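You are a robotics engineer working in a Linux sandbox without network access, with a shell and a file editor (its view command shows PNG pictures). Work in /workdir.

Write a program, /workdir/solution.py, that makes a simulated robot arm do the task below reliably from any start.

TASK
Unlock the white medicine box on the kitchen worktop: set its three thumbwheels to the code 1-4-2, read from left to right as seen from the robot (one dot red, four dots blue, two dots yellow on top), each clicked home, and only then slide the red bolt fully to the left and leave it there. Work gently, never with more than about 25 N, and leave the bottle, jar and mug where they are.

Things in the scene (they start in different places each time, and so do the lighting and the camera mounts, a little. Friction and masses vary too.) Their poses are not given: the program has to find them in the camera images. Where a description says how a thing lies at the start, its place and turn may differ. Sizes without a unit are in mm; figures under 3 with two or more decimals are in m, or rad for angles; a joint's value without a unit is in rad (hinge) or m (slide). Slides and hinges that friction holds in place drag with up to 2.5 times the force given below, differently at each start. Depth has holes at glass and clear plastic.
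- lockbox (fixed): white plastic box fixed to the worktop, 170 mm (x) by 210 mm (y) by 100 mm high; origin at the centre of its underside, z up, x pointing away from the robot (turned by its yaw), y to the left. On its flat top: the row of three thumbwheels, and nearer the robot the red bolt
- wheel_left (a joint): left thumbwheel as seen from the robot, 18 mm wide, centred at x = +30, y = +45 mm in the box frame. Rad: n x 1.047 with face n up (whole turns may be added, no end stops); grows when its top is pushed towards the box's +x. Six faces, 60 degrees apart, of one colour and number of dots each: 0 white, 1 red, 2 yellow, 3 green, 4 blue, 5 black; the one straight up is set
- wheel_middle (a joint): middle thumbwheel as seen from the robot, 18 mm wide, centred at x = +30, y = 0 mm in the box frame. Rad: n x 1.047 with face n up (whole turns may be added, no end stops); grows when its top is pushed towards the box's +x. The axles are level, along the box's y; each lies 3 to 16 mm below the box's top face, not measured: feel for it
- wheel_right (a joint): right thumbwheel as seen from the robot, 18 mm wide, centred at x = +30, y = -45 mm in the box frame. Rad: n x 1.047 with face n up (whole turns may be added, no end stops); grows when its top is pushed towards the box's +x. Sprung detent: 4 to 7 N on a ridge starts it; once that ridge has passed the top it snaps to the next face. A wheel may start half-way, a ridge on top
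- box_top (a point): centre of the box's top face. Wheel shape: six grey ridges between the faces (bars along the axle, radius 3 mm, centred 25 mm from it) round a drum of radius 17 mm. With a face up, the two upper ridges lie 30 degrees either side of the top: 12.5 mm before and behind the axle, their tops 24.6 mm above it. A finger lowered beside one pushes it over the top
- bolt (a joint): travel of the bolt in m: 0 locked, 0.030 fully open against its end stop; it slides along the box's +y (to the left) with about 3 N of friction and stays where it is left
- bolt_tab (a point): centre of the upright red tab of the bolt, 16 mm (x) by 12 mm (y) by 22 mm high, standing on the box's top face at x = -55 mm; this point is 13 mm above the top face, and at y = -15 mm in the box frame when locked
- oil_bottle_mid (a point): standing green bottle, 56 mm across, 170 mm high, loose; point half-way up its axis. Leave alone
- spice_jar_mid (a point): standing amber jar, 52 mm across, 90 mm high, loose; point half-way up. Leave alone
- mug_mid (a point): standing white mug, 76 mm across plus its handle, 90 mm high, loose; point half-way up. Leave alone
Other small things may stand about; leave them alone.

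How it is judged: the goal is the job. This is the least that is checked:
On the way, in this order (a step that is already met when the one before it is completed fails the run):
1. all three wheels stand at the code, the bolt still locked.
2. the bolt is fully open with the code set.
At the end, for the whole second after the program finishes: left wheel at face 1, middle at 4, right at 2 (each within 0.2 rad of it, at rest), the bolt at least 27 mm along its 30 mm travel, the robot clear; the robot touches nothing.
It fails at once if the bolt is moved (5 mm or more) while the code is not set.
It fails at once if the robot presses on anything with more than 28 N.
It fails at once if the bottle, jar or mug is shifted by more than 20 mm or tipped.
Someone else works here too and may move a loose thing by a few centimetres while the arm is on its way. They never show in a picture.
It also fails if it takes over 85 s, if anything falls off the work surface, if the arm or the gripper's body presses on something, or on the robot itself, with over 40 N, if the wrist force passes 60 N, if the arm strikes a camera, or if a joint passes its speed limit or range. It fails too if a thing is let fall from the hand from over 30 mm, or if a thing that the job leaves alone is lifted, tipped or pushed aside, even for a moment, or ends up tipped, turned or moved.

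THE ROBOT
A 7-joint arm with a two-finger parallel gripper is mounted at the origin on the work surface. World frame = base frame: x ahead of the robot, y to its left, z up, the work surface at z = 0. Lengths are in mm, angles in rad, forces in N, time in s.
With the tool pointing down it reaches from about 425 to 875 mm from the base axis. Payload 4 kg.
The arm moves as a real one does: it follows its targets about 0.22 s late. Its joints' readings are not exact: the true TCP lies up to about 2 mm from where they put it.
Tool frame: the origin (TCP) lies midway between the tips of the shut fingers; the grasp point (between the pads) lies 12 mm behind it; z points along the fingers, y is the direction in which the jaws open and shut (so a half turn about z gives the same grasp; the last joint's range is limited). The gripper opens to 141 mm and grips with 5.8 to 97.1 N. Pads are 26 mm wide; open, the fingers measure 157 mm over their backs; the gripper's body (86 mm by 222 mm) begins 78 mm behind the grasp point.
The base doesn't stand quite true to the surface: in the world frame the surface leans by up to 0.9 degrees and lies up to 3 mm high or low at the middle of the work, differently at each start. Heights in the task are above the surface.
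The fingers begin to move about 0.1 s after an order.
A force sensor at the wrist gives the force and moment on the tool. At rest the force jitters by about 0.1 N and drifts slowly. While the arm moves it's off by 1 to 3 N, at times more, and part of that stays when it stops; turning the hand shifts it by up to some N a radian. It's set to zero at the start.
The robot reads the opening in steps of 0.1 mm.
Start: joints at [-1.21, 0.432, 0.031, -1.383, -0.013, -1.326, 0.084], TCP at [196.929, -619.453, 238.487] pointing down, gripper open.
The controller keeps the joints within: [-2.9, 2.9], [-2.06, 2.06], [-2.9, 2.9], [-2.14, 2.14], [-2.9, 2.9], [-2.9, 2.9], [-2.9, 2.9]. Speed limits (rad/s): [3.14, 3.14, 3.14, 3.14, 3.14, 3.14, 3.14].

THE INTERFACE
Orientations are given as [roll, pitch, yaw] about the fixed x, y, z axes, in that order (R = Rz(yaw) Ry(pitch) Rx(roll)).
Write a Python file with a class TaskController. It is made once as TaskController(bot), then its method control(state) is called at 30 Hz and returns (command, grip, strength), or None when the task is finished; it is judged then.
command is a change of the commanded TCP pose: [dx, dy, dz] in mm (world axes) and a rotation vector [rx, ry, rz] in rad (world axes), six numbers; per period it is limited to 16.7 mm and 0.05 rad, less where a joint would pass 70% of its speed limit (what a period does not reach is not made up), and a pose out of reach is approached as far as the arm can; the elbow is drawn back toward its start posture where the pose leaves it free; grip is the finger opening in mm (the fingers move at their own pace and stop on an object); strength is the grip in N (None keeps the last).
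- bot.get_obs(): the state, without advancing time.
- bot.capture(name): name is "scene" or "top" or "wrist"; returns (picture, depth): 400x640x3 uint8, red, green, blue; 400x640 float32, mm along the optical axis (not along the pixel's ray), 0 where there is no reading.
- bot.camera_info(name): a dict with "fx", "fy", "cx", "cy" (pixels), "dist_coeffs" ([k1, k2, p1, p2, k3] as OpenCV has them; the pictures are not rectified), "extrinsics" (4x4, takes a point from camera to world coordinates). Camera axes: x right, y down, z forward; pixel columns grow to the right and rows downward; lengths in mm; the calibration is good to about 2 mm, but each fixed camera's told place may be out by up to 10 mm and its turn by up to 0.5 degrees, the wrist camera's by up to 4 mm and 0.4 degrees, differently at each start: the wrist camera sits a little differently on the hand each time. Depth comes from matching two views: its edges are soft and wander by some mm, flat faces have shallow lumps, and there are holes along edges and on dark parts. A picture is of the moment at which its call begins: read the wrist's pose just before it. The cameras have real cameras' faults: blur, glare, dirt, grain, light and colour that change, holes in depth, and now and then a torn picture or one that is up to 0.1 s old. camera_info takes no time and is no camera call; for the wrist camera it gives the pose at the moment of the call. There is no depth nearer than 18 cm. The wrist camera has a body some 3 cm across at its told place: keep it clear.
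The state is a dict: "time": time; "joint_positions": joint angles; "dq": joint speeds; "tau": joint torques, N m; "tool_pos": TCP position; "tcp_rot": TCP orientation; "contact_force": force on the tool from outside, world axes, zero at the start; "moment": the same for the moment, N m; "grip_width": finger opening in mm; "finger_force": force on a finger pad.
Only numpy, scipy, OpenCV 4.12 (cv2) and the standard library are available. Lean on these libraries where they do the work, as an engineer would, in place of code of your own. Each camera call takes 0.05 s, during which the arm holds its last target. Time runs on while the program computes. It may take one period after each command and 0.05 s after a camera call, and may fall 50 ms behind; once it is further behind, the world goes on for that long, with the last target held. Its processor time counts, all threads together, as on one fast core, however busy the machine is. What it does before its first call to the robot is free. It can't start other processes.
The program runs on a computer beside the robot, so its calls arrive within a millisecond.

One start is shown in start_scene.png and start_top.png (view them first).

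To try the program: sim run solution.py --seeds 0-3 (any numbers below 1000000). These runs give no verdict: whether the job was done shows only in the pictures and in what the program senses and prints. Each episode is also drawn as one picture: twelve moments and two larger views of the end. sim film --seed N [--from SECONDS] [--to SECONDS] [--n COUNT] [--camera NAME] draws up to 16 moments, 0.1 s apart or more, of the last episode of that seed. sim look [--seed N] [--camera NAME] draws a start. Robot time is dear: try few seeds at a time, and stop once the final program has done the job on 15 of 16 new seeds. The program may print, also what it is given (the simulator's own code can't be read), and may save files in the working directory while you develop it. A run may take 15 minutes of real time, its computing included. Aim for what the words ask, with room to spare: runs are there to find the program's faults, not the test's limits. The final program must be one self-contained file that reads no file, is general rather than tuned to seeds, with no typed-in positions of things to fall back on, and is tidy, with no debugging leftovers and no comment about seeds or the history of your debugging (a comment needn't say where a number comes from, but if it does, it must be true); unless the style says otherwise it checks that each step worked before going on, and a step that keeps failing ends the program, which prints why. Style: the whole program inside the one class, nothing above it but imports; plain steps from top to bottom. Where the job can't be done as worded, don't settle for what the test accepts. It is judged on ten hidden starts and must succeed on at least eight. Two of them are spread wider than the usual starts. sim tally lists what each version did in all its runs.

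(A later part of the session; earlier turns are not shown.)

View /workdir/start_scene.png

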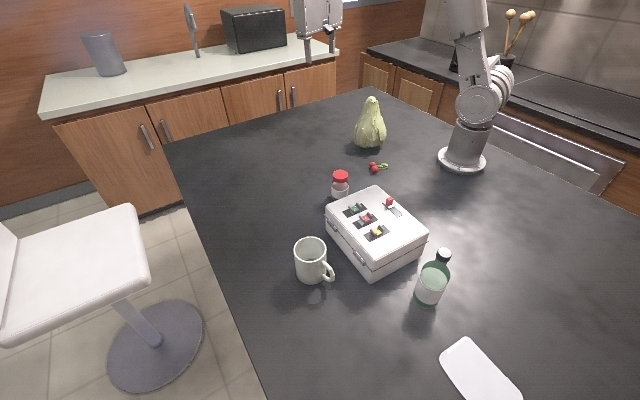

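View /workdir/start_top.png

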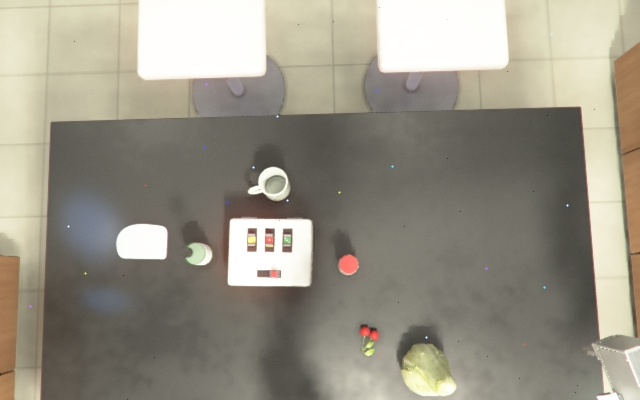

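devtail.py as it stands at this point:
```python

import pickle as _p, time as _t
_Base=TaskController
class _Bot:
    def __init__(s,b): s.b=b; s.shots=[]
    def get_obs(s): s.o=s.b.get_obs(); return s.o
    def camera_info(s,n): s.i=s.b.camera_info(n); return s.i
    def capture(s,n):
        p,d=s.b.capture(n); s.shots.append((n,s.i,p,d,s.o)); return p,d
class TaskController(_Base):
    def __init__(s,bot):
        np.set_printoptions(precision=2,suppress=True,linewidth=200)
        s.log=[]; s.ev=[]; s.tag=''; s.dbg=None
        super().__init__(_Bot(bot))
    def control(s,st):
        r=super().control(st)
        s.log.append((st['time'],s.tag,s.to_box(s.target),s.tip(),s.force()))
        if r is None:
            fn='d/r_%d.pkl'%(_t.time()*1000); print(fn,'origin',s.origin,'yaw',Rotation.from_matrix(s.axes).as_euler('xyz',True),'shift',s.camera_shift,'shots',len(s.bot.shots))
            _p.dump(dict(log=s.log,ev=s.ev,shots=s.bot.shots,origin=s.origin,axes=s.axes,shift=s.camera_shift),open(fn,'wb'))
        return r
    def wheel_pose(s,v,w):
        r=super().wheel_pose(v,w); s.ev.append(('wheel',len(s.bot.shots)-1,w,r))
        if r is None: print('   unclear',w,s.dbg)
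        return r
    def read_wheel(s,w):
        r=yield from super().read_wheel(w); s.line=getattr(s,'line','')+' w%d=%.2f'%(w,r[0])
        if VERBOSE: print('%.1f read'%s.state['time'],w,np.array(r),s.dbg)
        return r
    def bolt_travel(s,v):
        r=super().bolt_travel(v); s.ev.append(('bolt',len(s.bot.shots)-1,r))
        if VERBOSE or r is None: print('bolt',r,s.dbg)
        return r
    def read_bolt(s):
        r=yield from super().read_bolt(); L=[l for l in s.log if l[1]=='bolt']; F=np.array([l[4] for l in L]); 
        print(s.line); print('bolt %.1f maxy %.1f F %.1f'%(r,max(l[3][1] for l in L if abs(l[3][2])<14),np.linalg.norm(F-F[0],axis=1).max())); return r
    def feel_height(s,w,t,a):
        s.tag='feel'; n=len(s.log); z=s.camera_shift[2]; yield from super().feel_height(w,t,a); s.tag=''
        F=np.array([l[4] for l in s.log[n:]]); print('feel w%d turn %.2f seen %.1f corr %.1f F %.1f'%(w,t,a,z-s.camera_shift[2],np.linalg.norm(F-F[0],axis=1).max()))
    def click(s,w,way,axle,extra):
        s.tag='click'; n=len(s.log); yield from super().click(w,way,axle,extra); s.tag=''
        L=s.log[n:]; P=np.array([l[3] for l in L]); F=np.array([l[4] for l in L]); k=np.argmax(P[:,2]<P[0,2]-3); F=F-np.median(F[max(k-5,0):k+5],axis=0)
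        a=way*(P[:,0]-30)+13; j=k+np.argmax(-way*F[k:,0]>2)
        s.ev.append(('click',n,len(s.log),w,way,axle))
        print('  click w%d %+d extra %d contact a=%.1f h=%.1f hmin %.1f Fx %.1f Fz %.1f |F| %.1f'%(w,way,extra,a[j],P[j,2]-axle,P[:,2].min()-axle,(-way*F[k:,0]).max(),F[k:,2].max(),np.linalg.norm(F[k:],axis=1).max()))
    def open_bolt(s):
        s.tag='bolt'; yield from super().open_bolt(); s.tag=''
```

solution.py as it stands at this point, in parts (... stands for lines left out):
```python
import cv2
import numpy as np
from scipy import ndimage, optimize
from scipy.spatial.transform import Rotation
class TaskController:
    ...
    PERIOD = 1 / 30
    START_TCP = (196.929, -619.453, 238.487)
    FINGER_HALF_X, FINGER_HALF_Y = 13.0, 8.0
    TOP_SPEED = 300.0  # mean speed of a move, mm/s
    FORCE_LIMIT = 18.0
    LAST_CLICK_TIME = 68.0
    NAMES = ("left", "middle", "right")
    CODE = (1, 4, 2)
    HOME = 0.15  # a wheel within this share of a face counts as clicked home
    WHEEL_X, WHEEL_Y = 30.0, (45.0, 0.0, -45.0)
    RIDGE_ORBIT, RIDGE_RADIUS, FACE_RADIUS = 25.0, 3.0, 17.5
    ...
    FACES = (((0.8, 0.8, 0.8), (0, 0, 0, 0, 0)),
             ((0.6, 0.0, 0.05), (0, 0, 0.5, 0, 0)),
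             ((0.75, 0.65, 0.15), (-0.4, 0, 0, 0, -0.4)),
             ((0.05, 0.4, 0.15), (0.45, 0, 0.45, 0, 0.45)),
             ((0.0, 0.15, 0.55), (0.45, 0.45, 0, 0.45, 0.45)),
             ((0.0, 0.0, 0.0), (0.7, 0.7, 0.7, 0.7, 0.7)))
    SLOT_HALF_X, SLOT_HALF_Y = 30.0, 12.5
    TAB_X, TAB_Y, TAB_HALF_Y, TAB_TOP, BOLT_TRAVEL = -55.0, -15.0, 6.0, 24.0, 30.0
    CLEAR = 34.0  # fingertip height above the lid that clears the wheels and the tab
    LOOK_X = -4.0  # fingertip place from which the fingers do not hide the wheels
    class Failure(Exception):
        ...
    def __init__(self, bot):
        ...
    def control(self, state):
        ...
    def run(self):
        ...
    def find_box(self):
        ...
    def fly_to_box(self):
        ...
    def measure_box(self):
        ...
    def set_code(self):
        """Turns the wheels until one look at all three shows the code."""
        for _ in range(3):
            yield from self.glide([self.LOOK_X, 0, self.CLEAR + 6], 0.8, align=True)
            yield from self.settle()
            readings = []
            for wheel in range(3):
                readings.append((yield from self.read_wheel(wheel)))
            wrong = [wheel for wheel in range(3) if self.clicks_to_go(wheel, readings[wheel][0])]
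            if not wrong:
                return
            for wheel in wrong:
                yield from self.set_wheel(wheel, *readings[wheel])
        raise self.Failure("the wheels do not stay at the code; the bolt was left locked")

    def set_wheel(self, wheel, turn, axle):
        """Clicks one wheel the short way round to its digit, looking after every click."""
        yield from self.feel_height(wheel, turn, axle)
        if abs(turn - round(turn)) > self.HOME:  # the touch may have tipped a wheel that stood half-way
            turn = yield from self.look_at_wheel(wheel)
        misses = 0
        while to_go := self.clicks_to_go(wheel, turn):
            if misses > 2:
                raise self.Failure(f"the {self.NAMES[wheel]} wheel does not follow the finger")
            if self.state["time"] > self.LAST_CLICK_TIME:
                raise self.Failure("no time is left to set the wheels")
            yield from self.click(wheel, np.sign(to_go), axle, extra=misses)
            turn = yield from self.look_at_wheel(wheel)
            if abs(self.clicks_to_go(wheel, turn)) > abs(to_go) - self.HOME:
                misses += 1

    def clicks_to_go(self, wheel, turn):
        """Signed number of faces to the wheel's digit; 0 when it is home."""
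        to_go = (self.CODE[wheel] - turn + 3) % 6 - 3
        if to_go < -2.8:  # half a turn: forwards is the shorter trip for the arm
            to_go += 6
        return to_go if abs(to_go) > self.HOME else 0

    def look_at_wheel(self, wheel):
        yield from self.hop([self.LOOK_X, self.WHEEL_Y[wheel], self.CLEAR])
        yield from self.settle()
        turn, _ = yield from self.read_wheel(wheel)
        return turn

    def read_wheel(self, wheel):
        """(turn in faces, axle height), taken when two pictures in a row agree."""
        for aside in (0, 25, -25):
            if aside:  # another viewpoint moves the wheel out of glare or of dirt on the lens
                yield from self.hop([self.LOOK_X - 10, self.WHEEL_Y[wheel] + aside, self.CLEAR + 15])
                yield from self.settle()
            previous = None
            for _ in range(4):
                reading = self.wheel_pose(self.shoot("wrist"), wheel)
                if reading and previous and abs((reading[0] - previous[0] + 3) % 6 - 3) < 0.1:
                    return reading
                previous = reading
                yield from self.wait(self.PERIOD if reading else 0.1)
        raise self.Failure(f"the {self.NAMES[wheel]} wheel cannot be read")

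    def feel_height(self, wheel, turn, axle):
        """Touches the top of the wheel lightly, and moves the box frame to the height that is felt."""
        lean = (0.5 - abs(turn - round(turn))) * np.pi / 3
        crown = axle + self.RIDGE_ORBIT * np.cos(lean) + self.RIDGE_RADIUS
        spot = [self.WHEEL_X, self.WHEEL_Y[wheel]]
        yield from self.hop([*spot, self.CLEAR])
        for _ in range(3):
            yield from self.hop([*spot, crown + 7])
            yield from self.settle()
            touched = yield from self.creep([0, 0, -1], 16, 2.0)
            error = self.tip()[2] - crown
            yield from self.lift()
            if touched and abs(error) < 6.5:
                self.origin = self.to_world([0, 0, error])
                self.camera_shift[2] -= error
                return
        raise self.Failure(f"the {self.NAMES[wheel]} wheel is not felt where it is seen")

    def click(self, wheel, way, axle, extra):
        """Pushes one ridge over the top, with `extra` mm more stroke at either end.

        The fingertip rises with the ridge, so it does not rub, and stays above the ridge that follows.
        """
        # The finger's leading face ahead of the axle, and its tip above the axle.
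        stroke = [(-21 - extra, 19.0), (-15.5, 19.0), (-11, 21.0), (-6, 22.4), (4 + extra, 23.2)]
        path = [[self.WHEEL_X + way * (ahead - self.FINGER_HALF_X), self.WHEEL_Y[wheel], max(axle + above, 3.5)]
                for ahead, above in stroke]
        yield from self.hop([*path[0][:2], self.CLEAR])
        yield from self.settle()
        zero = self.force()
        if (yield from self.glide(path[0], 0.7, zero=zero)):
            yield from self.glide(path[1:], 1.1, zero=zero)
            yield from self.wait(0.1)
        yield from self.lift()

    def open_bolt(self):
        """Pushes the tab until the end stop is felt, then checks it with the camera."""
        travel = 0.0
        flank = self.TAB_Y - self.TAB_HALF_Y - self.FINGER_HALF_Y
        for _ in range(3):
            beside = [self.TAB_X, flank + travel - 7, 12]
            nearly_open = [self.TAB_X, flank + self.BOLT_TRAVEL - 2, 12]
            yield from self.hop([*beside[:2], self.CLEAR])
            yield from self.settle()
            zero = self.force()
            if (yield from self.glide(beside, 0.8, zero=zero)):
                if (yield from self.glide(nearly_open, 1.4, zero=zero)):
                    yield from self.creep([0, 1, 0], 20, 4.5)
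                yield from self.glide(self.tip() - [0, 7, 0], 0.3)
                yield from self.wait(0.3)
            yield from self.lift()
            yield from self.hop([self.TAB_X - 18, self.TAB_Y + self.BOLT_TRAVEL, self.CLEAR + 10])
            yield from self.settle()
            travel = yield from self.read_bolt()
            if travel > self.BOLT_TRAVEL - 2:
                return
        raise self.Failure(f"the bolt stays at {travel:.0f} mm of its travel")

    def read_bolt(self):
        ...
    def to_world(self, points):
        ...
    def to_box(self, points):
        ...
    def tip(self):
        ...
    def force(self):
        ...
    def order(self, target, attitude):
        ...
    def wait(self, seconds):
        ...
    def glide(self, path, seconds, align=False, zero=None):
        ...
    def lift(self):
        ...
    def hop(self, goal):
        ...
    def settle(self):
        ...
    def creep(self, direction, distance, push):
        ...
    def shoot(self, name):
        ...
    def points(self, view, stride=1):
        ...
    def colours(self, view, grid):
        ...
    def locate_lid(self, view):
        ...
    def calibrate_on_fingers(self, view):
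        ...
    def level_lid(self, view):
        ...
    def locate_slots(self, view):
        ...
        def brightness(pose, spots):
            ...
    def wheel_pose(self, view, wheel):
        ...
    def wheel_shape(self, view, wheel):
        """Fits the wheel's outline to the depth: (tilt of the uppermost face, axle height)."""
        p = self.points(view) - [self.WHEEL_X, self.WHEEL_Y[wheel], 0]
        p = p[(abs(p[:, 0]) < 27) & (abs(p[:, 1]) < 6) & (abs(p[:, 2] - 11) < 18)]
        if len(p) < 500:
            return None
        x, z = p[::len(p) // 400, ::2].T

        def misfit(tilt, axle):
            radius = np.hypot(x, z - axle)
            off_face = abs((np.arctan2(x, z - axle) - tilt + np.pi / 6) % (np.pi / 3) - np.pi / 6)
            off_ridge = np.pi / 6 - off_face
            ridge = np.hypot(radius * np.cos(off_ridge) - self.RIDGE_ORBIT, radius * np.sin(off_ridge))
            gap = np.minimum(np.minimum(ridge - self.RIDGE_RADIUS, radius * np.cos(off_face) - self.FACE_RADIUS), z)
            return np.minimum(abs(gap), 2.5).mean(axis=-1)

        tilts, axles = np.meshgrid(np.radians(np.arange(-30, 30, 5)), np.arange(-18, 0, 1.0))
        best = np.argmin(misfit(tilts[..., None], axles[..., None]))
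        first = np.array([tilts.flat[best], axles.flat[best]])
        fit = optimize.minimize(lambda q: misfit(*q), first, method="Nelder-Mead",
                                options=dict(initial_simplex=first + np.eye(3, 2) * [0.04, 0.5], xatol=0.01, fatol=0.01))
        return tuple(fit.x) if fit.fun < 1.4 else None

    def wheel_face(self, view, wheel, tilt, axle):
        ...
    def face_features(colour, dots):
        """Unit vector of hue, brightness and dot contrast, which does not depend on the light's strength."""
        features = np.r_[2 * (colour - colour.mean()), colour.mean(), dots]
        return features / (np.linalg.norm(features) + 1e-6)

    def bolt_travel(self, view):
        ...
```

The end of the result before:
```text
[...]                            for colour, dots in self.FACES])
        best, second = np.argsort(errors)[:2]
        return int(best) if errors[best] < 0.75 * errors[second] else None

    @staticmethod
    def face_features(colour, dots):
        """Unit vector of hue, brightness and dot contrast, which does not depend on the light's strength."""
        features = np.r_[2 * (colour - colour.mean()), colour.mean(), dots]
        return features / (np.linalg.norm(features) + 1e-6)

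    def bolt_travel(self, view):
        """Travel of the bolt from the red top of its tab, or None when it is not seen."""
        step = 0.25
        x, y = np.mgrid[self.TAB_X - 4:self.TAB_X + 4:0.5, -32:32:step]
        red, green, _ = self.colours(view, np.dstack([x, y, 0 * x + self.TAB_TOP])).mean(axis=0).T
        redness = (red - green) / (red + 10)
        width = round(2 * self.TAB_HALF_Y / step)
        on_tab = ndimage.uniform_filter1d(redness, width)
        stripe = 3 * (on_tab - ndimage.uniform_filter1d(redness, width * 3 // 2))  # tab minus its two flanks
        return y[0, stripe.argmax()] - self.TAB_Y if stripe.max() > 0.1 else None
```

```bash
cd /workdir; python3 - <<'E'
import re
s=open('sol_dbg.py').read()
i=s.index('    def set_wheel'); j=s.index('    def clicks_to_go')
s=s[:i]+'''    def set_wheel(self, wheel, turn, axle):
        """Clicks one wheel the short way round to its digit, looking after every click.

        After a click that did not advance the wheel it feels again and uses a longer stroke.
        """
        for misses in range(3):
            yield from self.feel_height(wheel, turn, axle)
            if abs(turn - round(turn)) > self.HOME:  # the touch may have tipped a wheel that stood half-way
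                turn = yield from self.look_at_wheel(wheel)
            while to_go := self.clicks_to_go(wheel, turn):
                if self.state["time"] > self.LAST_CLICK_TIME:
                    raise self.Failure("no time is left to set the wheels")
                yield from self.click(wheel, np.sign(to_go), axle, extra=misses)
                turn = yield from self.look_at_wheel(wheel)
                if abs(self.clicks_to_go(wheel, turn)) > abs(to_go) - self.HOME:
                    break
            if not self.clicks_to_go(wheel, turn):
                return
        raise self.Failure(f"the {self.NAMES[wheel]} wheel does not follow the finger")

'''+s[j:]
s=s.replace("The fingertip rises with the ridge, so it does not rub, and stays above the ridge that follows.","The fingertip rises with the ridge, to rub less and to stay above the ridge that follows.")
s=s.replace('''        fit = optimize.minimize(lambda q: misfit(*q), first, method="Nelder-Mead",
                                options=dict(initial_simplex=first + np.eye(3, 2) * [0.04, 0.5], xatol=0.01, fatol=0.01))''','''        fit = optimize.minimize(
            lambda shape: misfit(*shape), first, method="Nelder-Mead",
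            options=dict(initial_simplex=first + np.eye(3, 2) * [0.04, 0.5], xatol=0.01, fatol=0.01))''')
s=s.replace('''            if travel > self.BOLT_TRAVEL - 2:
                return''','''            if travel > self.BOLT_TRAVEL - 2:
                return''')
open('sol_dbg.py','w').write(s)
open('solution.py','w').write(re.sub(r' *self\.dbg.*\n','',s))
E
sim run solution.py --seeds 100-107
```

```text
seed 100: ran (43.01 s, 0.19 s of it while the program computed)
  peaks (forces smoothed over 0.04 s; joint_speed as a share of its limit): {'wrist_N': 9.05, 'joint_speed': 0.2}
  printed:
    Done: the code is set and the bolt is open.
seed 101: ran (51.09 s, 0.11 s of it while the program computed)
  peaks (forces smoothed over 0.04 s; joint_speed as a share of its limit): {'wrist_N': 9.13, 'joint_speed': 0.2}
  printed:
    Done: the code is set and the bolt is open.
seed 102: ran (52.68 s, 0.17 s of it while the program computed)
  peaks (forces smoothed over 0.04 s; joint_speed as a share of its limit): {'wrist_N': 11.56, 'joint_speed': 0.2}
  printed:
    Done: the code is set and the bolt is open.
seed 103: ran (51.69 s, 0.11 s of it while the program computed)
  peaks (forces smoothed over 0.04 s; joint_speed as a share of its limit): {'wrist_N': 10.85, 'joint_speed': 0.16}
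  printed:
    Done: the code is set and the bolt is open.
seed 104: ran (65.61 s, 0.06 s of it while the program computed)
  peaks (forces smoothed over 0.04 s; joint_speed as a share of its limit): {'wrist_N': 6.02, 'joint_speed': 0.2}
  printed:
    Stopped: the wheels do not stay at the code; the bolt was left locked
seed 105: ran (55.48 s)
  peaks (forces smoothed over 0.04 s; joint_speed as a share of its limit): {'wrist_N': 11.42, 'joint_speed': 0.2}
  printed:
    Done: the code is set and the bolt is open.
seed 106: ran (50.21 s, 0.09 s of it while the program computed)
  peaks (forces smoothed over 0.04 s; joint_speed as a share of its limit): {'wrist_N': 11.27, 'joint_speed': 0.17}
  printed:
    Done: the code is set and the bolt is open.
seed 107: ran (52.45 s, 0.23 s of it while the program computed)
  peaks (forces smoothed over 0.04 s; joint_speed as a share of its limit): {'wrist_N': 11.27, 'joint_speed': 0.18}
  printed:
    Done: the code is set and the bolt is open.
seed 100 drawn, picture: /workdir/pics/film_30_100.png
seed 101 drawn, picture: /workdir/pics/film_30_101.png
seed 102 drawn, picture: /workdir/pics/film_30_102.png
seed 103 drawn, picture: /workdir/pics/film_30_103.png
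seed 104 drawn, picture: /workdir/pics/film_30_104.png
seed 105 drawn, picture: /workdir/pics/film_30_105.png
seed 106 drawn, picture: /workdir/pics/film_30_106.png
seed 107 drawn, picture: /workdir/pics/film_30_107.png
8 run
```

```bash
cd /workdir; (cat sol_dbg.py devtail.py; echo VERBOSE=1) > dev.py; sim run dev.py --seeds 104 | sed 's/np.float64//g; s/, dtype=float32//g' | cut -c1-220
```

View /workdir/pics/film_30_104.png

```text
seed 104: ran (47.52 s)
  peaks (forces smoothed over 0.04 s; joint_speed as a share of its limit): {'wrist_N': 8.44, 'joint_speed': 0.2}
  printed:
    6.3 read 0 [ 5.54 -6.9 ] [(0.6777661955557589), array([-0.07, -0.05, -0.04]), array([0.57, 0.54, 0.54, 0.46, 0.54]), (0.0919369558664974), (0.11172205723586844)]
    6.4 read 1 [  2.99 -15.65] [(0.7151253646629544), array([-0.03,  0.26,  0.05]), array([ 0.36,  0.04,  0.54, -0.02,  0.5 ]), (0.20800132361312912), (0.263248620184837)]
    6.5 read 2 [ -0.01 -13.65] [(0.7162567158310157), array([0.64, 0.66, 0.7 ]), array([-0.04, -0.01,  0.02,  0.  ,  0.04]), (0.15868850277319854), (0.1374496893850804)]
    feel w0 turn 5.54 seen -6.9 corr 0.1 F 6.8
    10.8 read 0 [ 5.5  -6.65] [(0.7201253340510336), array([-0.04, -0.02, -0.02]), array([0.59, 0.65, 0.63, 0.41, 0.58]), (0.15538918665057572), (0.18929524974970352)]
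      click w0 +1 extra 0 contact a=-20.5 h=36.9 hmin 17.6 Fx 1.1 Fz 2.6 |F| 2.7
    14.3 read 0 [-0.01 -6.84] [(0.6808921917355032), array([0.57, 0.59, 0.58]), array([-0.09, -0.01,  0.06, -0.03,  0.07]), (0.21715439493664165), (0.20263025809377375)]
      click w0 +1 extra 0 contact a=-15.2 h=19.1 hmin 17.6 Fx 5.3 Fz 3.8 |F| 6.6
    17.8 read 0 [ 0.99 -6.86] [(0.7164455911163282), array([ 0.39, -0.01, -0.02]), array([-0.03,  0.03,  0.42, -0.02,  0.04]), (0.14224319629968998), (0.1371336582000325)]
    feel w1 turn 2.99 seen -15.7 corr -0.2 F 5.6
      click w1 +1 extra 0 contact a=-15.2 h=19.1 hmin 17.9 Fx 5.1 Fz 4.5 |F| 6.7
    25.2 read 1 [  3.98 -15.76] [(0.6399686678232935), array([-0.08,  0.06,  0.42]), array([0.33, 0.44, 0.04, 0.35, 0.48]), (0.13578818536138382), (0.16708640071422792)]
    feel w2 turn -0.01 seen -13.7 corr -0.2 F 5.3
      click w2 +1 extra 0 contact a=-15.7 h=18.9 hmin 17.7 Fx 5.0 Fz 3.7 |F| 6.4
    32.6 read 2 [  0.98 -13.87] [(0.7037964671313552), array([ 0.39, -0.  , -0.  ]), array([-0.03,  0.04,  0.41, -0.02,  0.05]), (0.14692823838700464), (0.1418854618957357)]
      click w2 +1 extra 0 contact a=-15.3 h=19.1 hmin 17.7 Fx 4.2 Fz 3.5 |F| 5.5
    36.2 read 2 [  1.99 -13.77] [(0.6832677091601234), array([0.58, 0.54, 0.14]), array([-0.36,  0.08,  0.08, -0.05, -0.3 ]), (0.15361415697522557), (0.14607077804996182)]
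    37.4 read 0 [ 0.99 -6.93] [(0.6629483098795111), array([0.44, 0.01, 0.01]), array([-0.  ,  0.01,  0.39, -0.03, -0.02]), (0.0837269437996125), (0.0839430658284375)]
    37.5 read 1 [  3.99 -15.61] [(0.6354789276205632), array([-0.07,  0.09,  0.47]), array([0.37, 0.46, 0.05, 0.4 , 0.48]), (0.10088189497384234), (0.12389616188839345)]
       unclear 2 [(0.6766203516745908), array([0.63, 0.62, 0.47]), array([-0.15, -0.01,  0.01,  0.01, -0.09]), (0.4908514248661135), (0.7846344107136163)]
       unclear 2 [(0.6569951585686213), array([0.7 , 0.67, 0.51]), array([-0.15, -0.  ,  0.02, -0.  , -0.1 ]), (0.48005723257215166), (0.7611632745603806)]
       unclear 2 [(0.7137228416395871), array([0.66, 0.65, 0.5 ]), array([-0.15, -0.  ,  0.01, -0.  , -0.1 ]), (0.48072438076535295), (0.7607531274583037)]
    38.9 read 2 [  1.99 -13.93] [(0.6757095386288419), array([0.73, 0.7 , 0.33]), array([-0.39, -0.01,  0.06,  0.01, -0.18]), (0.2752863833171927), (0.3097026028404268)]
    bolt 30.0 0.46029782
    bolt 30.0 0.47696686
     w0=5.54 w1=2.99 w2=-0.01 w0=5.50 w0=-0.01 w0=0.99 w1=3.98 w2=0.98 w2=1.99 w0=0.99 w1=3.99 w2=1.99
    bolt 30.0 maxy 0.4 F 8.6
    Done: the code is set and the bolt is open.
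    d/r_1799217911177.pkl origin [526.73 126.89 102.27] yaw [ 0.25  0.21 -7.79] shift [2.66 1.13 0.28] shots 33
seed 104 drawn, picture: /workdir/pics/film_31_104.png
1 run
```

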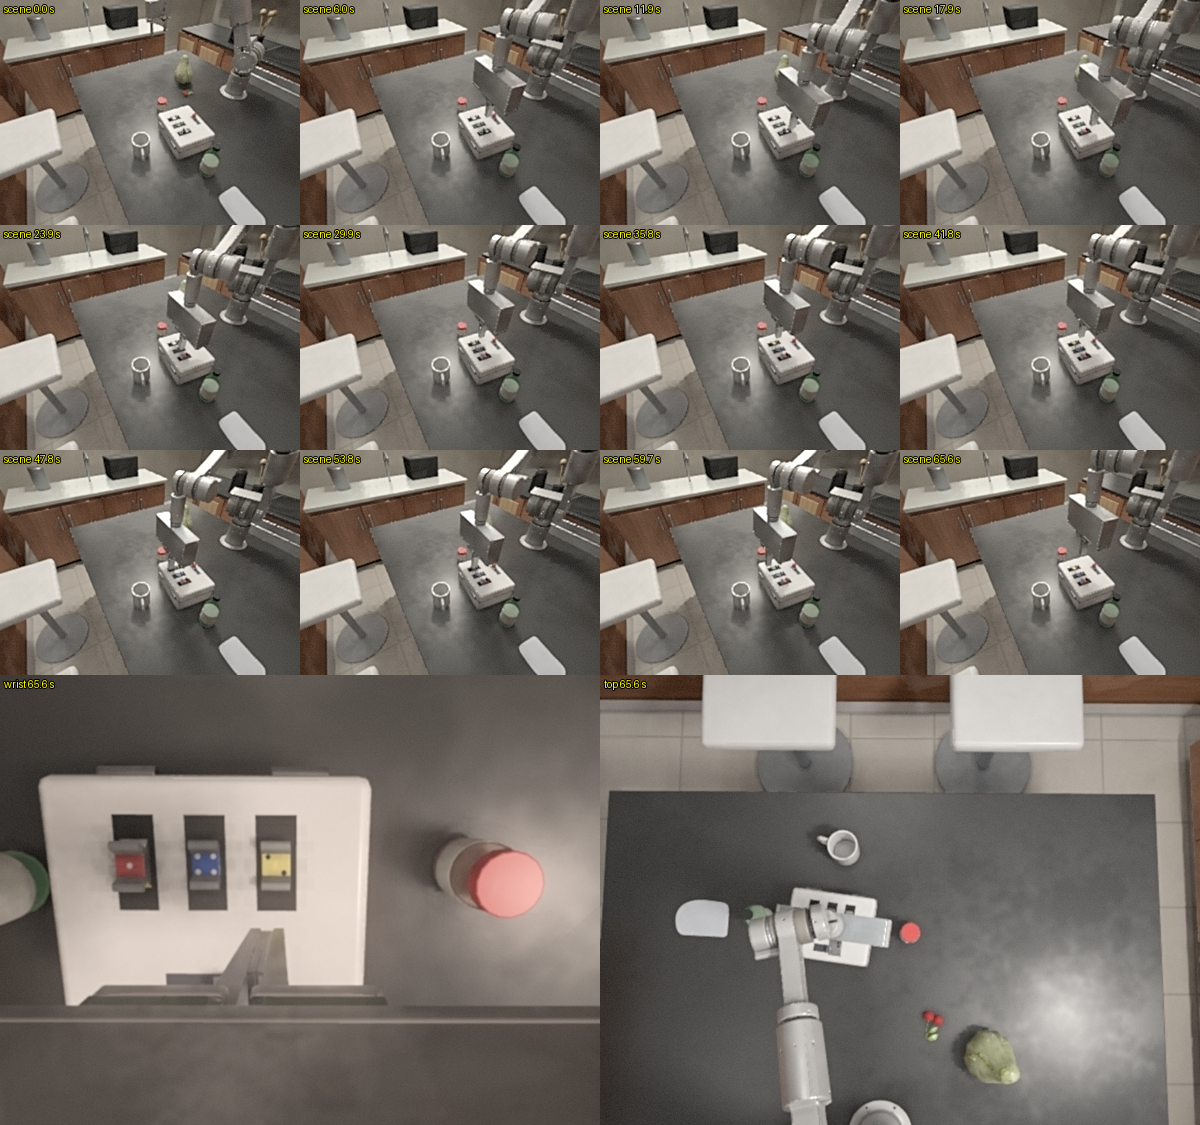

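```bash
cd /workdir; cat > t7.py <<'E'
exec(open('t4.py').read().split('for f in')[0])
D=[]
for f in sorted(glob.glob('d/r_*.pkl')):
    r=pickle.load(open(f,'rb')); b=B(); b.p=r['shots'][0]
    c=TaskController(b); c.origin,c.axes,c.camera_shift=r['origin'],r['axes'],r['shift']
    for e in r['ev']:
        if e[0]!='wheel': continue
        b.p=r['shots'][e[1]]; q=c.wheel_pose(c.shoot('wrist'),e[2])
        t=2 if e[3] is None else (int(np.floor(e[3][0]+.287))%6)
        D.append((t,c.dbg[1],c.dbg[2]))
pickle.dump(D,open('d/feat.pk','wb'))
for wb in (1,.7,.5,.4,.3,.2):
    def F(col,d):
        col=np.array(col); f=np.r_[2*(col-col.mean()),wb*col.mean(),d]; return f/np.linalg.norm(f)
    P=np.array([F(*p) for p in c.FACES]); out=[]
    for k in range(6):
        R=[]
        for t,col,d in D:
            if t==k: e=np.linalg.norm(P-F(col,d),axis=1); R.append(e[k]/np.delete(e,k).min())
        out.append(np.round(np.sort(R)[-4:],2).tolist())
    print(wb,*out)
E
python3 t7.py
```

```text
1 [0.48, 0.58, 0.64, 0.67] [0.34, 0.36, 0.41, 0.47] [0.47, 1.27, 1.31, 1.31] [0.46, 0.48, 0.49, 0.53] [0.47, 0.48, 0.49, 0.49] [0.32, 0.37, 0.6, 0.63]
0.7 [0.59, 0.74, 0.81, 0.93] [0.33, 0.34, 0.41, 0.47] [0.45, 0.92, 0.94, 0.95] [0.46, 0.48, 0.5, 0.54] [0.47, 0.48, 0.49, 0.5] [0.33, 0.38, 0.56, 0.59]
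0.5 [0.71, 0.9, 0.97, 1.31] [0.32, 0.34, 0.41, 0.46] [0.46, 0.65, 0.67, 0.67] [0.47, 0.48, 0.51, 0.54] [0.47, 0.49, 0.49, 0.5] [0.33, 0.39, 0.54, 0.58]
0.4 [0.78, 0.99, 1.06, 1.65] [0.31, 0.34, 0.41, 0.46] [0.46, 0.52, 0.53, 0.53] [0.47, 0.48, 0.51, 0.54] [0.47, 0.49, 0.49, 0.5] [0.33, 0.39, 0.53, 0.57]
0.3 [0.88, 1.09, 1.16, 2.23] [0.31, 0.34, 0.41, 0.46] [0.42, 0.42, 0.42, 0.46] [0.47, 0.48, 0.52, 0.54] [0.47, 0.49, 0.49, 0.5] [0.33, 0.39, 0.52, 0.56]
0.2 [1.02, 1.22, 1.28, 3.31] [0.3, 0.34, 0.41, 0.46] [0.42, 0.43, 0.43, 0.46] [0.47, 0.48, 0.52, 0.55] [0.47, 0.49, 0.49, 0.5] [0.33, 0.39, 0.52, 0.56]
```

```bash
cd /workdir; python3 - <<'E'
import re
s=open('sol_dbg.py').read()
def rep(a,b,new):
    global s
    i=s.index(a); j=s.index(b,i); s=s[:i]+new+s[j:]
def sub(a,b):
    global s
    assert a in s,a
    s=s.replace(a,b)
sub('''        for _ in range(3):
            yield from self.glide([self.LOOK_X, 0, self.CLEAR + 6]''','''        for expected in ((None, None, None), self.CODE, self.CODE):
            yield from self.glide([self.LOOK_X, 0, self.CLEAR + 6]''')
sub("readings.append((yield from self.read_wheel(wheel)))","readings.append((yield from self.read_wheel(wheel, expected[wheel])))")
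sub('''                yield from self.click(wheel, np.sign(to_go), axle, extra=misses)
                turn = yield from self.look_at_wheel(wheel)
''','''                way = np.sign(to_go)
                yield from self.click(wheel, way, axle, extra=misses)
                turn = yield from self.look_at_wheel(wheel, expected=round(turn + 0.7 * way))
''')
rep('    def clicks_to_go','    def feel_height','''    def clicks_to_go(self, wheel, turn):
        """Signed number of faces to the wheel's digit; 0 when it is home."""
        to_go = self.faces_between(turn, self.CODE[wheel])
        if to_go < -2.8:  # half a turn: forwards is the shorter trip for the arm
            to_go += 6
        return to_go if abs(to_go) > self.HOME else 0

    @staticmethod
    def faces_between(turn, other):
        return (other - turn + 3) % 6 - 3

    def look_at_wheel(self, wheel, expected=None):
        yield from self.hop([self.LOOK_X, self.WHEEL_Y[wheel], self.CLEAR])
        yield from self.settle()
        turn, _ = yield from self.read_wheel(wheel, expected)
        return turn

    def read_wheel(self, wheel, expected):
        """(turn in faces, axle height) of a wheel.

        Glare or dirt on the lens can hide a face, so an unclear or unexpected one is
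        looked at from two more places, and the majority decides.
        """
        readings = []
        for aside in (0, -30, 30):
            if aside:
                yield from self.hop([self.LOOK_X - 15, self.WHEEL_Y[wheel] + aside, self.CLEAR + 15])
                yield from self.settle()
            reading = yield from self.steady_wheel_pose(wheel)
            if reading is None:
                continue
            if expected is None or abs(self.faces_between(reading[0], expected)) < self.HOME:
                return reading
            readings.append(reading)
        if not readings:
            raise self.Failure(f"the {self.NAMES[wheel]} wheel cannot be read")
        return min(readings, key=lambda one: sum(abs(self.faces_between(one[0], other[0])) for other in readings))

    def steady_wheel_pose(self, wheel):
        """The wheel's pose once two pictures in a row agree on it; None if they never do."""
        previous = None
        for _ in range(4):
            reading = self.wheel_pose(self.shoot("wrist"), wheel)
            if reading and previous and abs(self.faces_between(reading[0], previous[0])) < 0.1:
                return reading
            previous = reading
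            yield from self.wait(self.PERIOD if reading else 0.1)
        return None

''')
sub("2 * (colour - colour.mean()), colour.mean(), dots]","2 * (colour - colour.mean()), 0.65 * colour.mean(), dots]")
open('sol_dbg.py','w').write(s)
open('solution.py','w').write(re.sub(r' *self\.dbg.*\n','',s))
d=open('devtail.py').read().replace("def read_wheel(s,w):","def read_wheel(s,w,x):").replace("super().read_wheel(w)","super().read_wheel(w,x)")
open('devtail.py','w').write(d)
E
(cat sol_dbg.py devtail.py; echo VERBOSE=0) > dev.py; sim run solution.py --seeds 104
(cat sol_dbg.py devtail.py; cat <<'E'
VERBOSE=0
_D=TaskController
class TaskController(_D):
    n=0
    def click(s,w,way,axle,extra):
        s.n+=1
        yield from super().click(w,way,axle+(8 if s.n==2 else 0),extra)
E
) > dev2.py; sim run dev2.py --seeds 6 | cut -c1-200
```

```text
seed 104: ran (48.25 s)
  peaks (forces smoothed over 0.04 s; joint_speed as a share of its limit): {'wrist_N': 9.15, 'joint_speed': 0.2}
  printed:
    Done: the code is set and the bolt is open.
seed 104 drawn, picture: /workdir/pics/film_32_104.png
1 run
seed 6: stopped at 68.00 s: the program stopped with an error, or used up its computing time (68.0 s, 0.05 s of it while the program computed)
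  peaks (forces smoothed over 0.04 s; joint_speed as a share of its limit): {'wrist_N': 12.51, 'joint_speed': 0.16}
  printed:
    Traceback (most recent call last):
      File "/workdir/dev2.py", line 544, in control
        _p.dump(dict(log=s.log,ev=s.ev,shots=s.bot.shots,origin=s.origin,axes=s.axes,shift=s.camera_shift),open(fn,'wb'))
        ~~~~~~~^^^^^^^^^^^^^^^^^^^^^^^^^^^^^^^^^^^^^^^^^^^^^^^^^^^^^^^^^^^^^^^^^^^^^^^^^^^^^^^^^^^^^^^^^^^^^^^^^^^^^^^^^^
    OSError: [Errno 27] File too large
    feel w0 turn 3.98 seen -7.2 corr -2.3 F 6.4
      click w0 +1 extra 0 contact a=-15.8 h=18.9 hmin 17.7 Fx 5.5 Fz 5.3 |F| 7.8
      click w0 +1 extra 0 contact a=-20.5 h=29.4 hmin 17.6 Fx 0.9 Fz 0.2 |F| 1.2
    feel w0 turn 4.99 seen -7.2 corr 0.0 F 4.7
      click w0 +1 extra 1 contact a=-15.2 h=19.5 hmin 17.7 Fx 6.0 Fz 6.4 |F| 8.8
       unclear 0 [np.float64(0.7797162173498992), array([0.46, 0.46, 0.49], dtype=float32), array([ 0.32, -0.02,  0.08,  0.11, -0.02], dtype=float32), np.float64(0.8288294649779558), np.float64(0.8081
       unclear 0 [np.float64(0.7636452372998583), array([0.49, 0.5 , 0.52], dtype=float32), array([ 0.36, -0.01,  0.07,  0.1 , -0.08], dtype=float32), np.float64(0.8478543819527796), np.float64(0.7927
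       unclear 0 [np.float64(0.7931315886964012), array([0.45, 0.48, 0.48], dtype=float32), array([ 0.36, -0.02,  0.08,  0.1 , -0.06], dtype=float32), np.float64(0.876715786411792), np.float64(0.85424
      click w0 +1 extra 1 contact a=-15.6 h=19.3 hmin 17.7 Fx 6.1 Fz 6.0 |F| 8.6
    feel w1 turn 0.99 seen -15.6 corr 0.5 F 5.1
      click w1 +1 extra 0 contact a=-15.4 h=19.3 hmin 17.9 Fx 5.7 Fz 6.4 |F| 8.7
      click w1 +1 extra 0 contact a=-15.4 h=19.3 hmin 18.0 Fx 5.5 Fz 5.3 |F| 7.9
      click w1 +1 extra 0 contact a=-15.5 h=19.3 hmin 18.0 Fx 5.8 Fz 6.1 |F| 8.8
    feel w2 turn 3.99 seen -5.2 corr -0.2 F 6.2
      click w2 -1 extra 0 contact a=-14.4 h=17.9 hmin 16.5 Fx 2.7 Fz 2.7 |F| 3.3
      click w2 -1 extra 0 contact a=-14.4 h=17.9 hmin 16.5 Fx 2.7 Fz 1.8 |F| 4.1
     w0=3.98 w1=0.99 w2=3.99 w0=4.99 w0=4.99 w0=-0.01 w0=0.99 w1=2.00 w1=2.99 w1=4.00 w2=2.99 w2=2.00 w0=0.98 w1=3.99 w2=1.99
    bolt 29.8 maxy 0.2 F 12.8
    Done: the code is set and the bolt is open.
    d/r_1799218242372.pkl origin [514.23 -95.05 104.09] yaw [0.29 0.6  7.78] shift [ 1.34 -0.73  2.01] shots 43
seed 6 drawn, picture: /workdir/pics/film_33_6.png
1 run
```

```bash
cd /workdir; rm -f d/r_1799218242372.pkl; sim run solution.py --seeds 200-215 | grep -v drawn | paste - - - - | sed 's/(forces smoothed.*limit)//' | cut -c1-230
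cat > m.py <<'E'
import glob,cv2,numpy as np
T=[]
for s in range(200,216):
    im=cv2.imread(sorted(glob.glob('pics/film_*_%d.png'%s))[-1]); t=cv2.resize(im[675:1000,0:600],(480,260),interpolation=cv2.INTER_AREA); cv2.putText(t,str(s),(5,40),0,.8,(0,255,255),2); T.append(t)
cv2.imwrite('d/a.png',np.vstack([np.hstack(T[i:i+4]) for i in range(0,16,4)]))
T=[]
for s in range(200,216):
    im=cv2.imread(sorted(glob.glob('pics/film_*_%d.png'%s))[-1]); T.append(cv2.resize(np.hstack([im[50:200,90:250],im[500:650,990:1150]]),None,fx=1.5,fy=1.5))
cv2.imwrite('d/b.png',np.vstack([np.hstack(T[i:i+4]) for i in range(0,16,4)]))
E
python3 m.py
```

View /workdir/d/a.png

View /workdir/d/b.png

```text
seed 200: ran (50.84 s, 0.07 s of it while the program computed)	  peaks : {'wrist_N': 12.12, 'joint_speed': 0.18}	  printed:	    Done: the code is set and the bolt is open.
seed 201: ran (54.01 s, 0.09 s of it while the program computed)	  peaks : {'wrist_N': 8.9, 'joint_speed': 0.19}	  printed:	    Done: the code is set and the bolt is open.
seed 202: ran (48.88 s, 0.09 s of it while the program computed)	  peaks : {'wrist_N': 9.99, 'joint_speed': 0.18}	  printed:	    Done: the code is set and the bolt is open.
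seed 203: ran (51.81 s, 0.21 s of it while the program computed)	  peaks : {'wrist_N': 11.05, 'joint_speed': 0.19}	  printed:	    Done: the code is set and the bolt is open.
seed 204: ran (47.98 s)	  peaks : {'wrist_N': 11.09, 'joint_speed': 0.2}	  printed:	    Done: the code is set and the bolt is open.
seed 205: ran (12.58 s)	  peaks : {'wrist_N': 1.82, 'joint_speed': 0.2}	  printed:	    Stopped: the middle wheel cannot be read
seed 206: ran (51.92 s)	  peaks : {'wrist_N': 10.93, 'joint_speed': 0.16}	  printed:	    Done: the code is set and the bolt is open.
seed 207: ran (47.27 s, 0.08 s of it while the program computed)	  peaks : {'wrist_N': 11.12, 'joint_speed': 0.17}	  printed:	    Done: the code is set and the bolt is open.
seed 208: ran (47.08 s)	  peaks : {'wrist_N': 12.83, 'joint_speed': 0.19}	  printed:	    Done: the code is set and the bolt is open.
seed 209: ran (48.28 s)	  peaks : {'wrist_N': 16.26, 'joint_speed': 0.19}	  printed:	    Done: the code is set and the bolt is open.
seed 210: ran (45.35 s)	  peaks : {'wrist_N': 12.51, 'joint_speed': 0.2}	  printed:	    Done: the code is set and the bolt is open.
seed 211: ran (42.28 s, 0.07 s of it while the program computed)	  peaks : {'wrist_N': 11.84, 'joint_speed': 0.16}	  printed:	    Done: the code is set and the bolt is open.
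seed 212: ran (61.33 s, 0.05 s of it while the program computed)	  peaks : {'wrist_N': 13.42, 'joint_speed': 0.15}	  printed:	    Done: the code is set and the bolt is open.
seed 213: ran (51.82 s)	  peaks : {'wrist_N': 9.12, 'joint_speed': 0.19}	  printed:	    Done: the code is set and the bolt is open.
seed 214: ran (42.82 s)	  peaks : {'wrist_N': 15.39, 'joint_speed': 0.17}	  printed:	    Done: the code is set and the bolt is open.
seed 215: ran (49.68 s)	  peaks : {'wrist_N': 11.11, 'joint_speed': 0.17}	  printed:	    Done: the code is set and the bolt is open.
16 run
```

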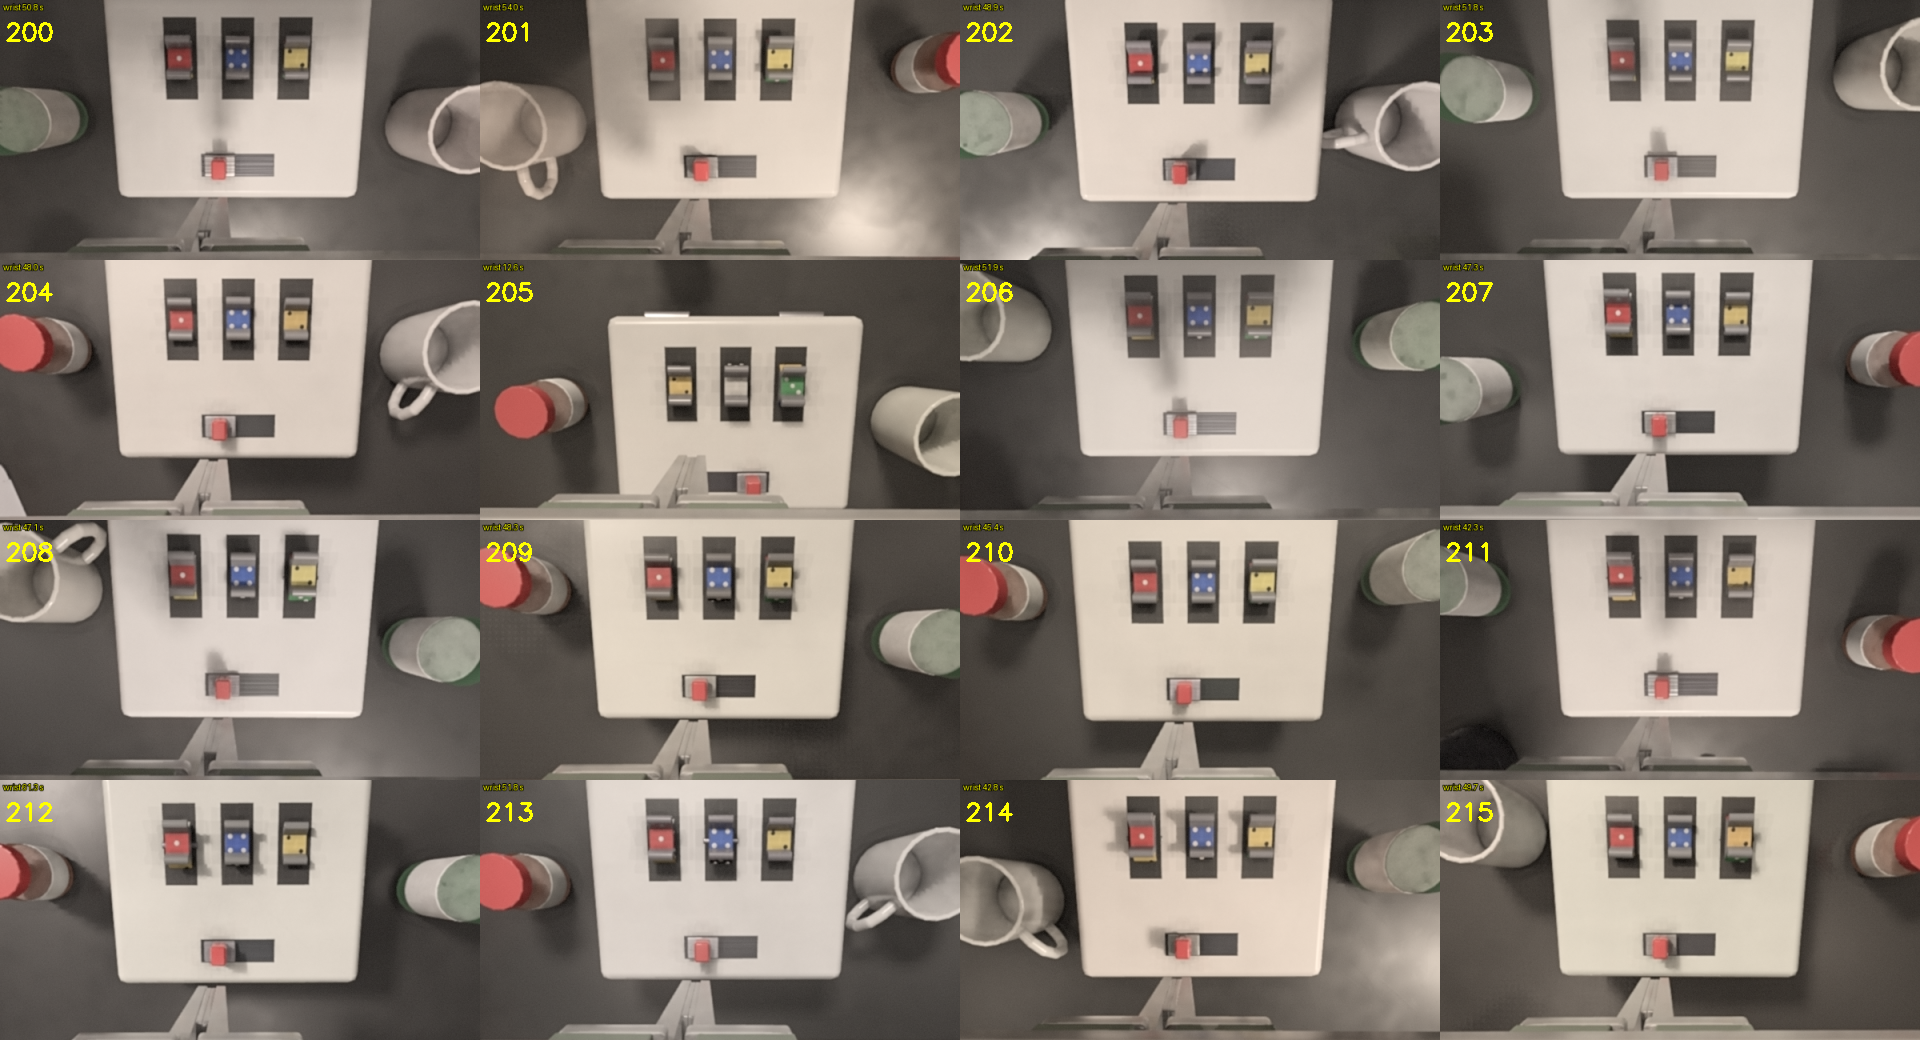

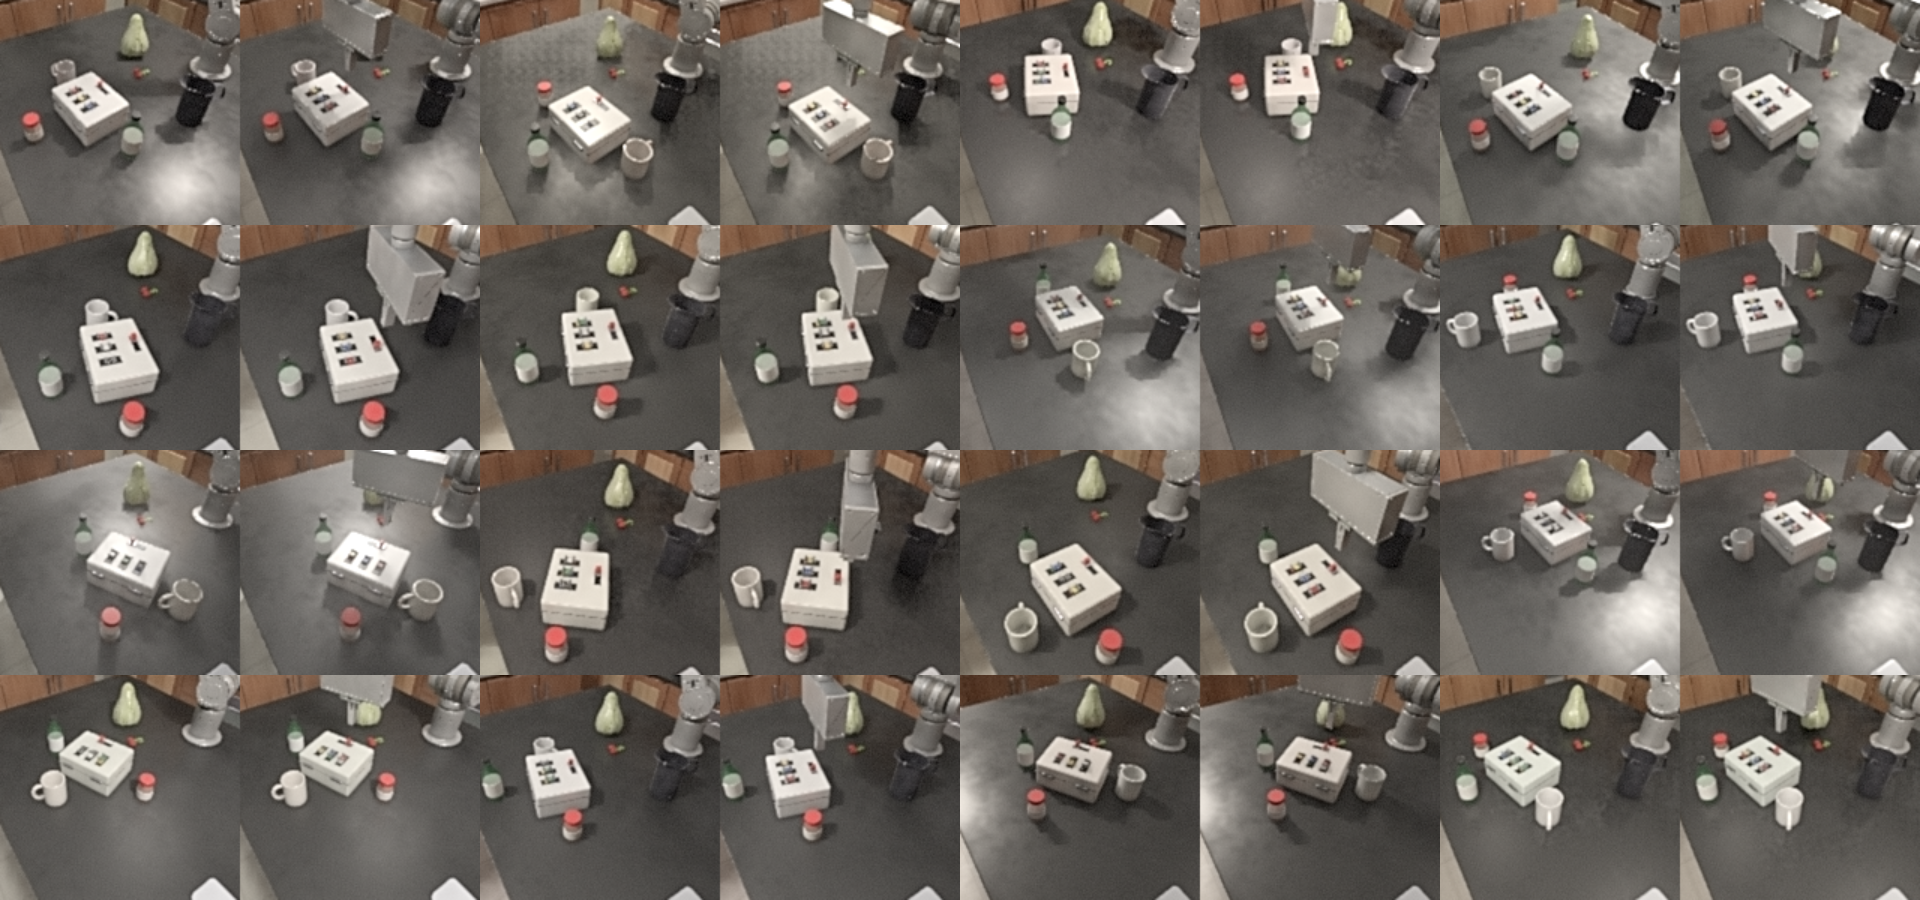

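```bash
cd /workdir; python3 -c "
import cv2,glob
im=cv2.imread(glob.glob('pics/film_*_205.png')[0]); cv2.imwrite('d/a.png',cv2.resize(im[770:890,210:430],None,fx=5,fy=5,interpolation=cv2.INTER_CUBIC))"; sim tally; grep -nE "dbg|seed|open\(" solution.py; head -8 solution.py; wc -l solution.py
```

View /workdir/d/a.png

```text
version 1, probe.py: 4 runs, on seeds 0-3; peak wrist force 1 N, highest fall 0 mm, largest shift of a thing to be left alone 0 mm
version 2, probe2.py: 2 runs, on seeds 0-1; peak wrist force 18 N, highest fall 0 mm, largest shift of a thing to be left alone 0 mm
version 3, probe3.py: 1 runs, on seeds 2; peak wrist force 12 N, highest fall 0 mm, largest shift of a thing to be left alone 0 mm
version 4, dev.py: 2 runs, on seeds 0-1; peak wrist force 0 N, highest fall 0 mm, largest shift of a thing to be left alone 0 mm
version 5, dev.py: 2 runs, on seeds 0-1; peak wrist force 13 N, highest fall 0 mm, largest shift of a thing to be left alone 0 mm
version 6, dev.py: 6 runs, on seeds 2-7; peak wrist force 14 N, highest fall 0 mm, largest shift of a thing to be left alone 0 mm
version 7, dev.py: 4 runs, on seeds 8-11; peak wrist force 17 N, highest fall 0 mm, largest shift of a thing to be left alone 0 mm
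version 8, dev2.py: 1 runs, on seeds 0; peak wrist force 12 N, highest fall 0 mm, largest shift of a thing to be left alone 0 mm
version 9, solution.py: 8 runs, on seeds 100-107; peak wrist force 12 N, highest fall 0 mm, largest shift of a thing to be left alone 0 mm
version 10, dev.py: 1 runs, on seeds 104; peak wrist force 8 N, highest fall 0 mm, largest shift of a thing to be left alone 0 mm
version 11, solution.py as it stands: 17 runs, on seeds 104,200-215; peak wrist force 16 N, highest fall 0 mm, largest shift of a thing to be left alone 0 mm
version 12, dev2.py: 1 runs, on seeds 6; peak wrist force 12 N, highest fall 0 mm, largest shift of a thing to be left alone 0 mm
import cv2
import numpy as np
from scipy import ndimage, optimize
from scipy.spatial.transform import Rotation


class TaskController:
    """Sets the three thumbwheels and slides the bolt, using the shut fingers as one pusher.
520 solution.py
```

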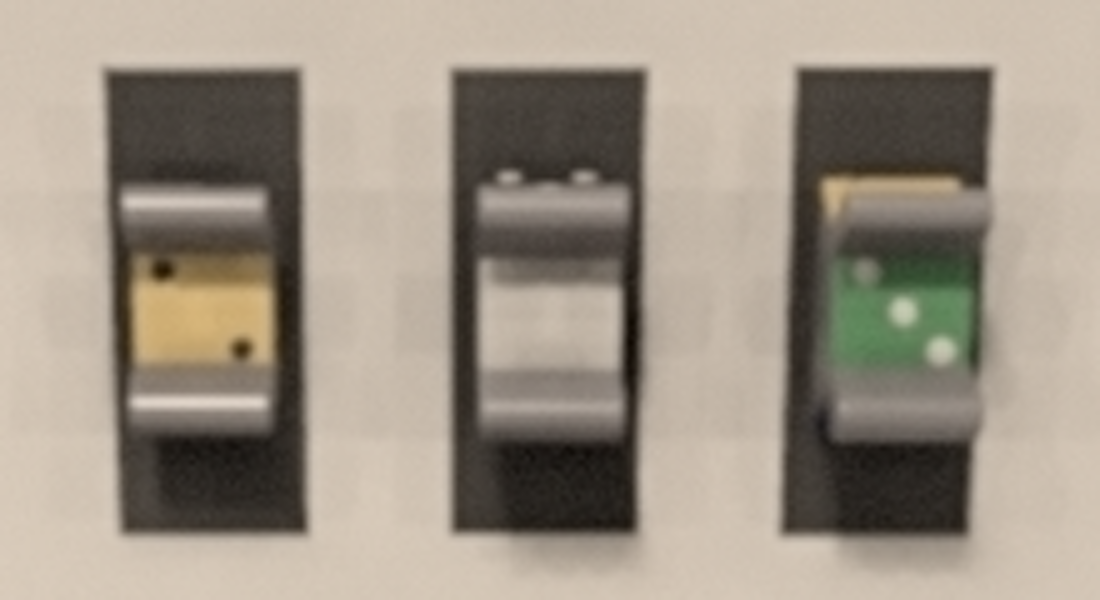

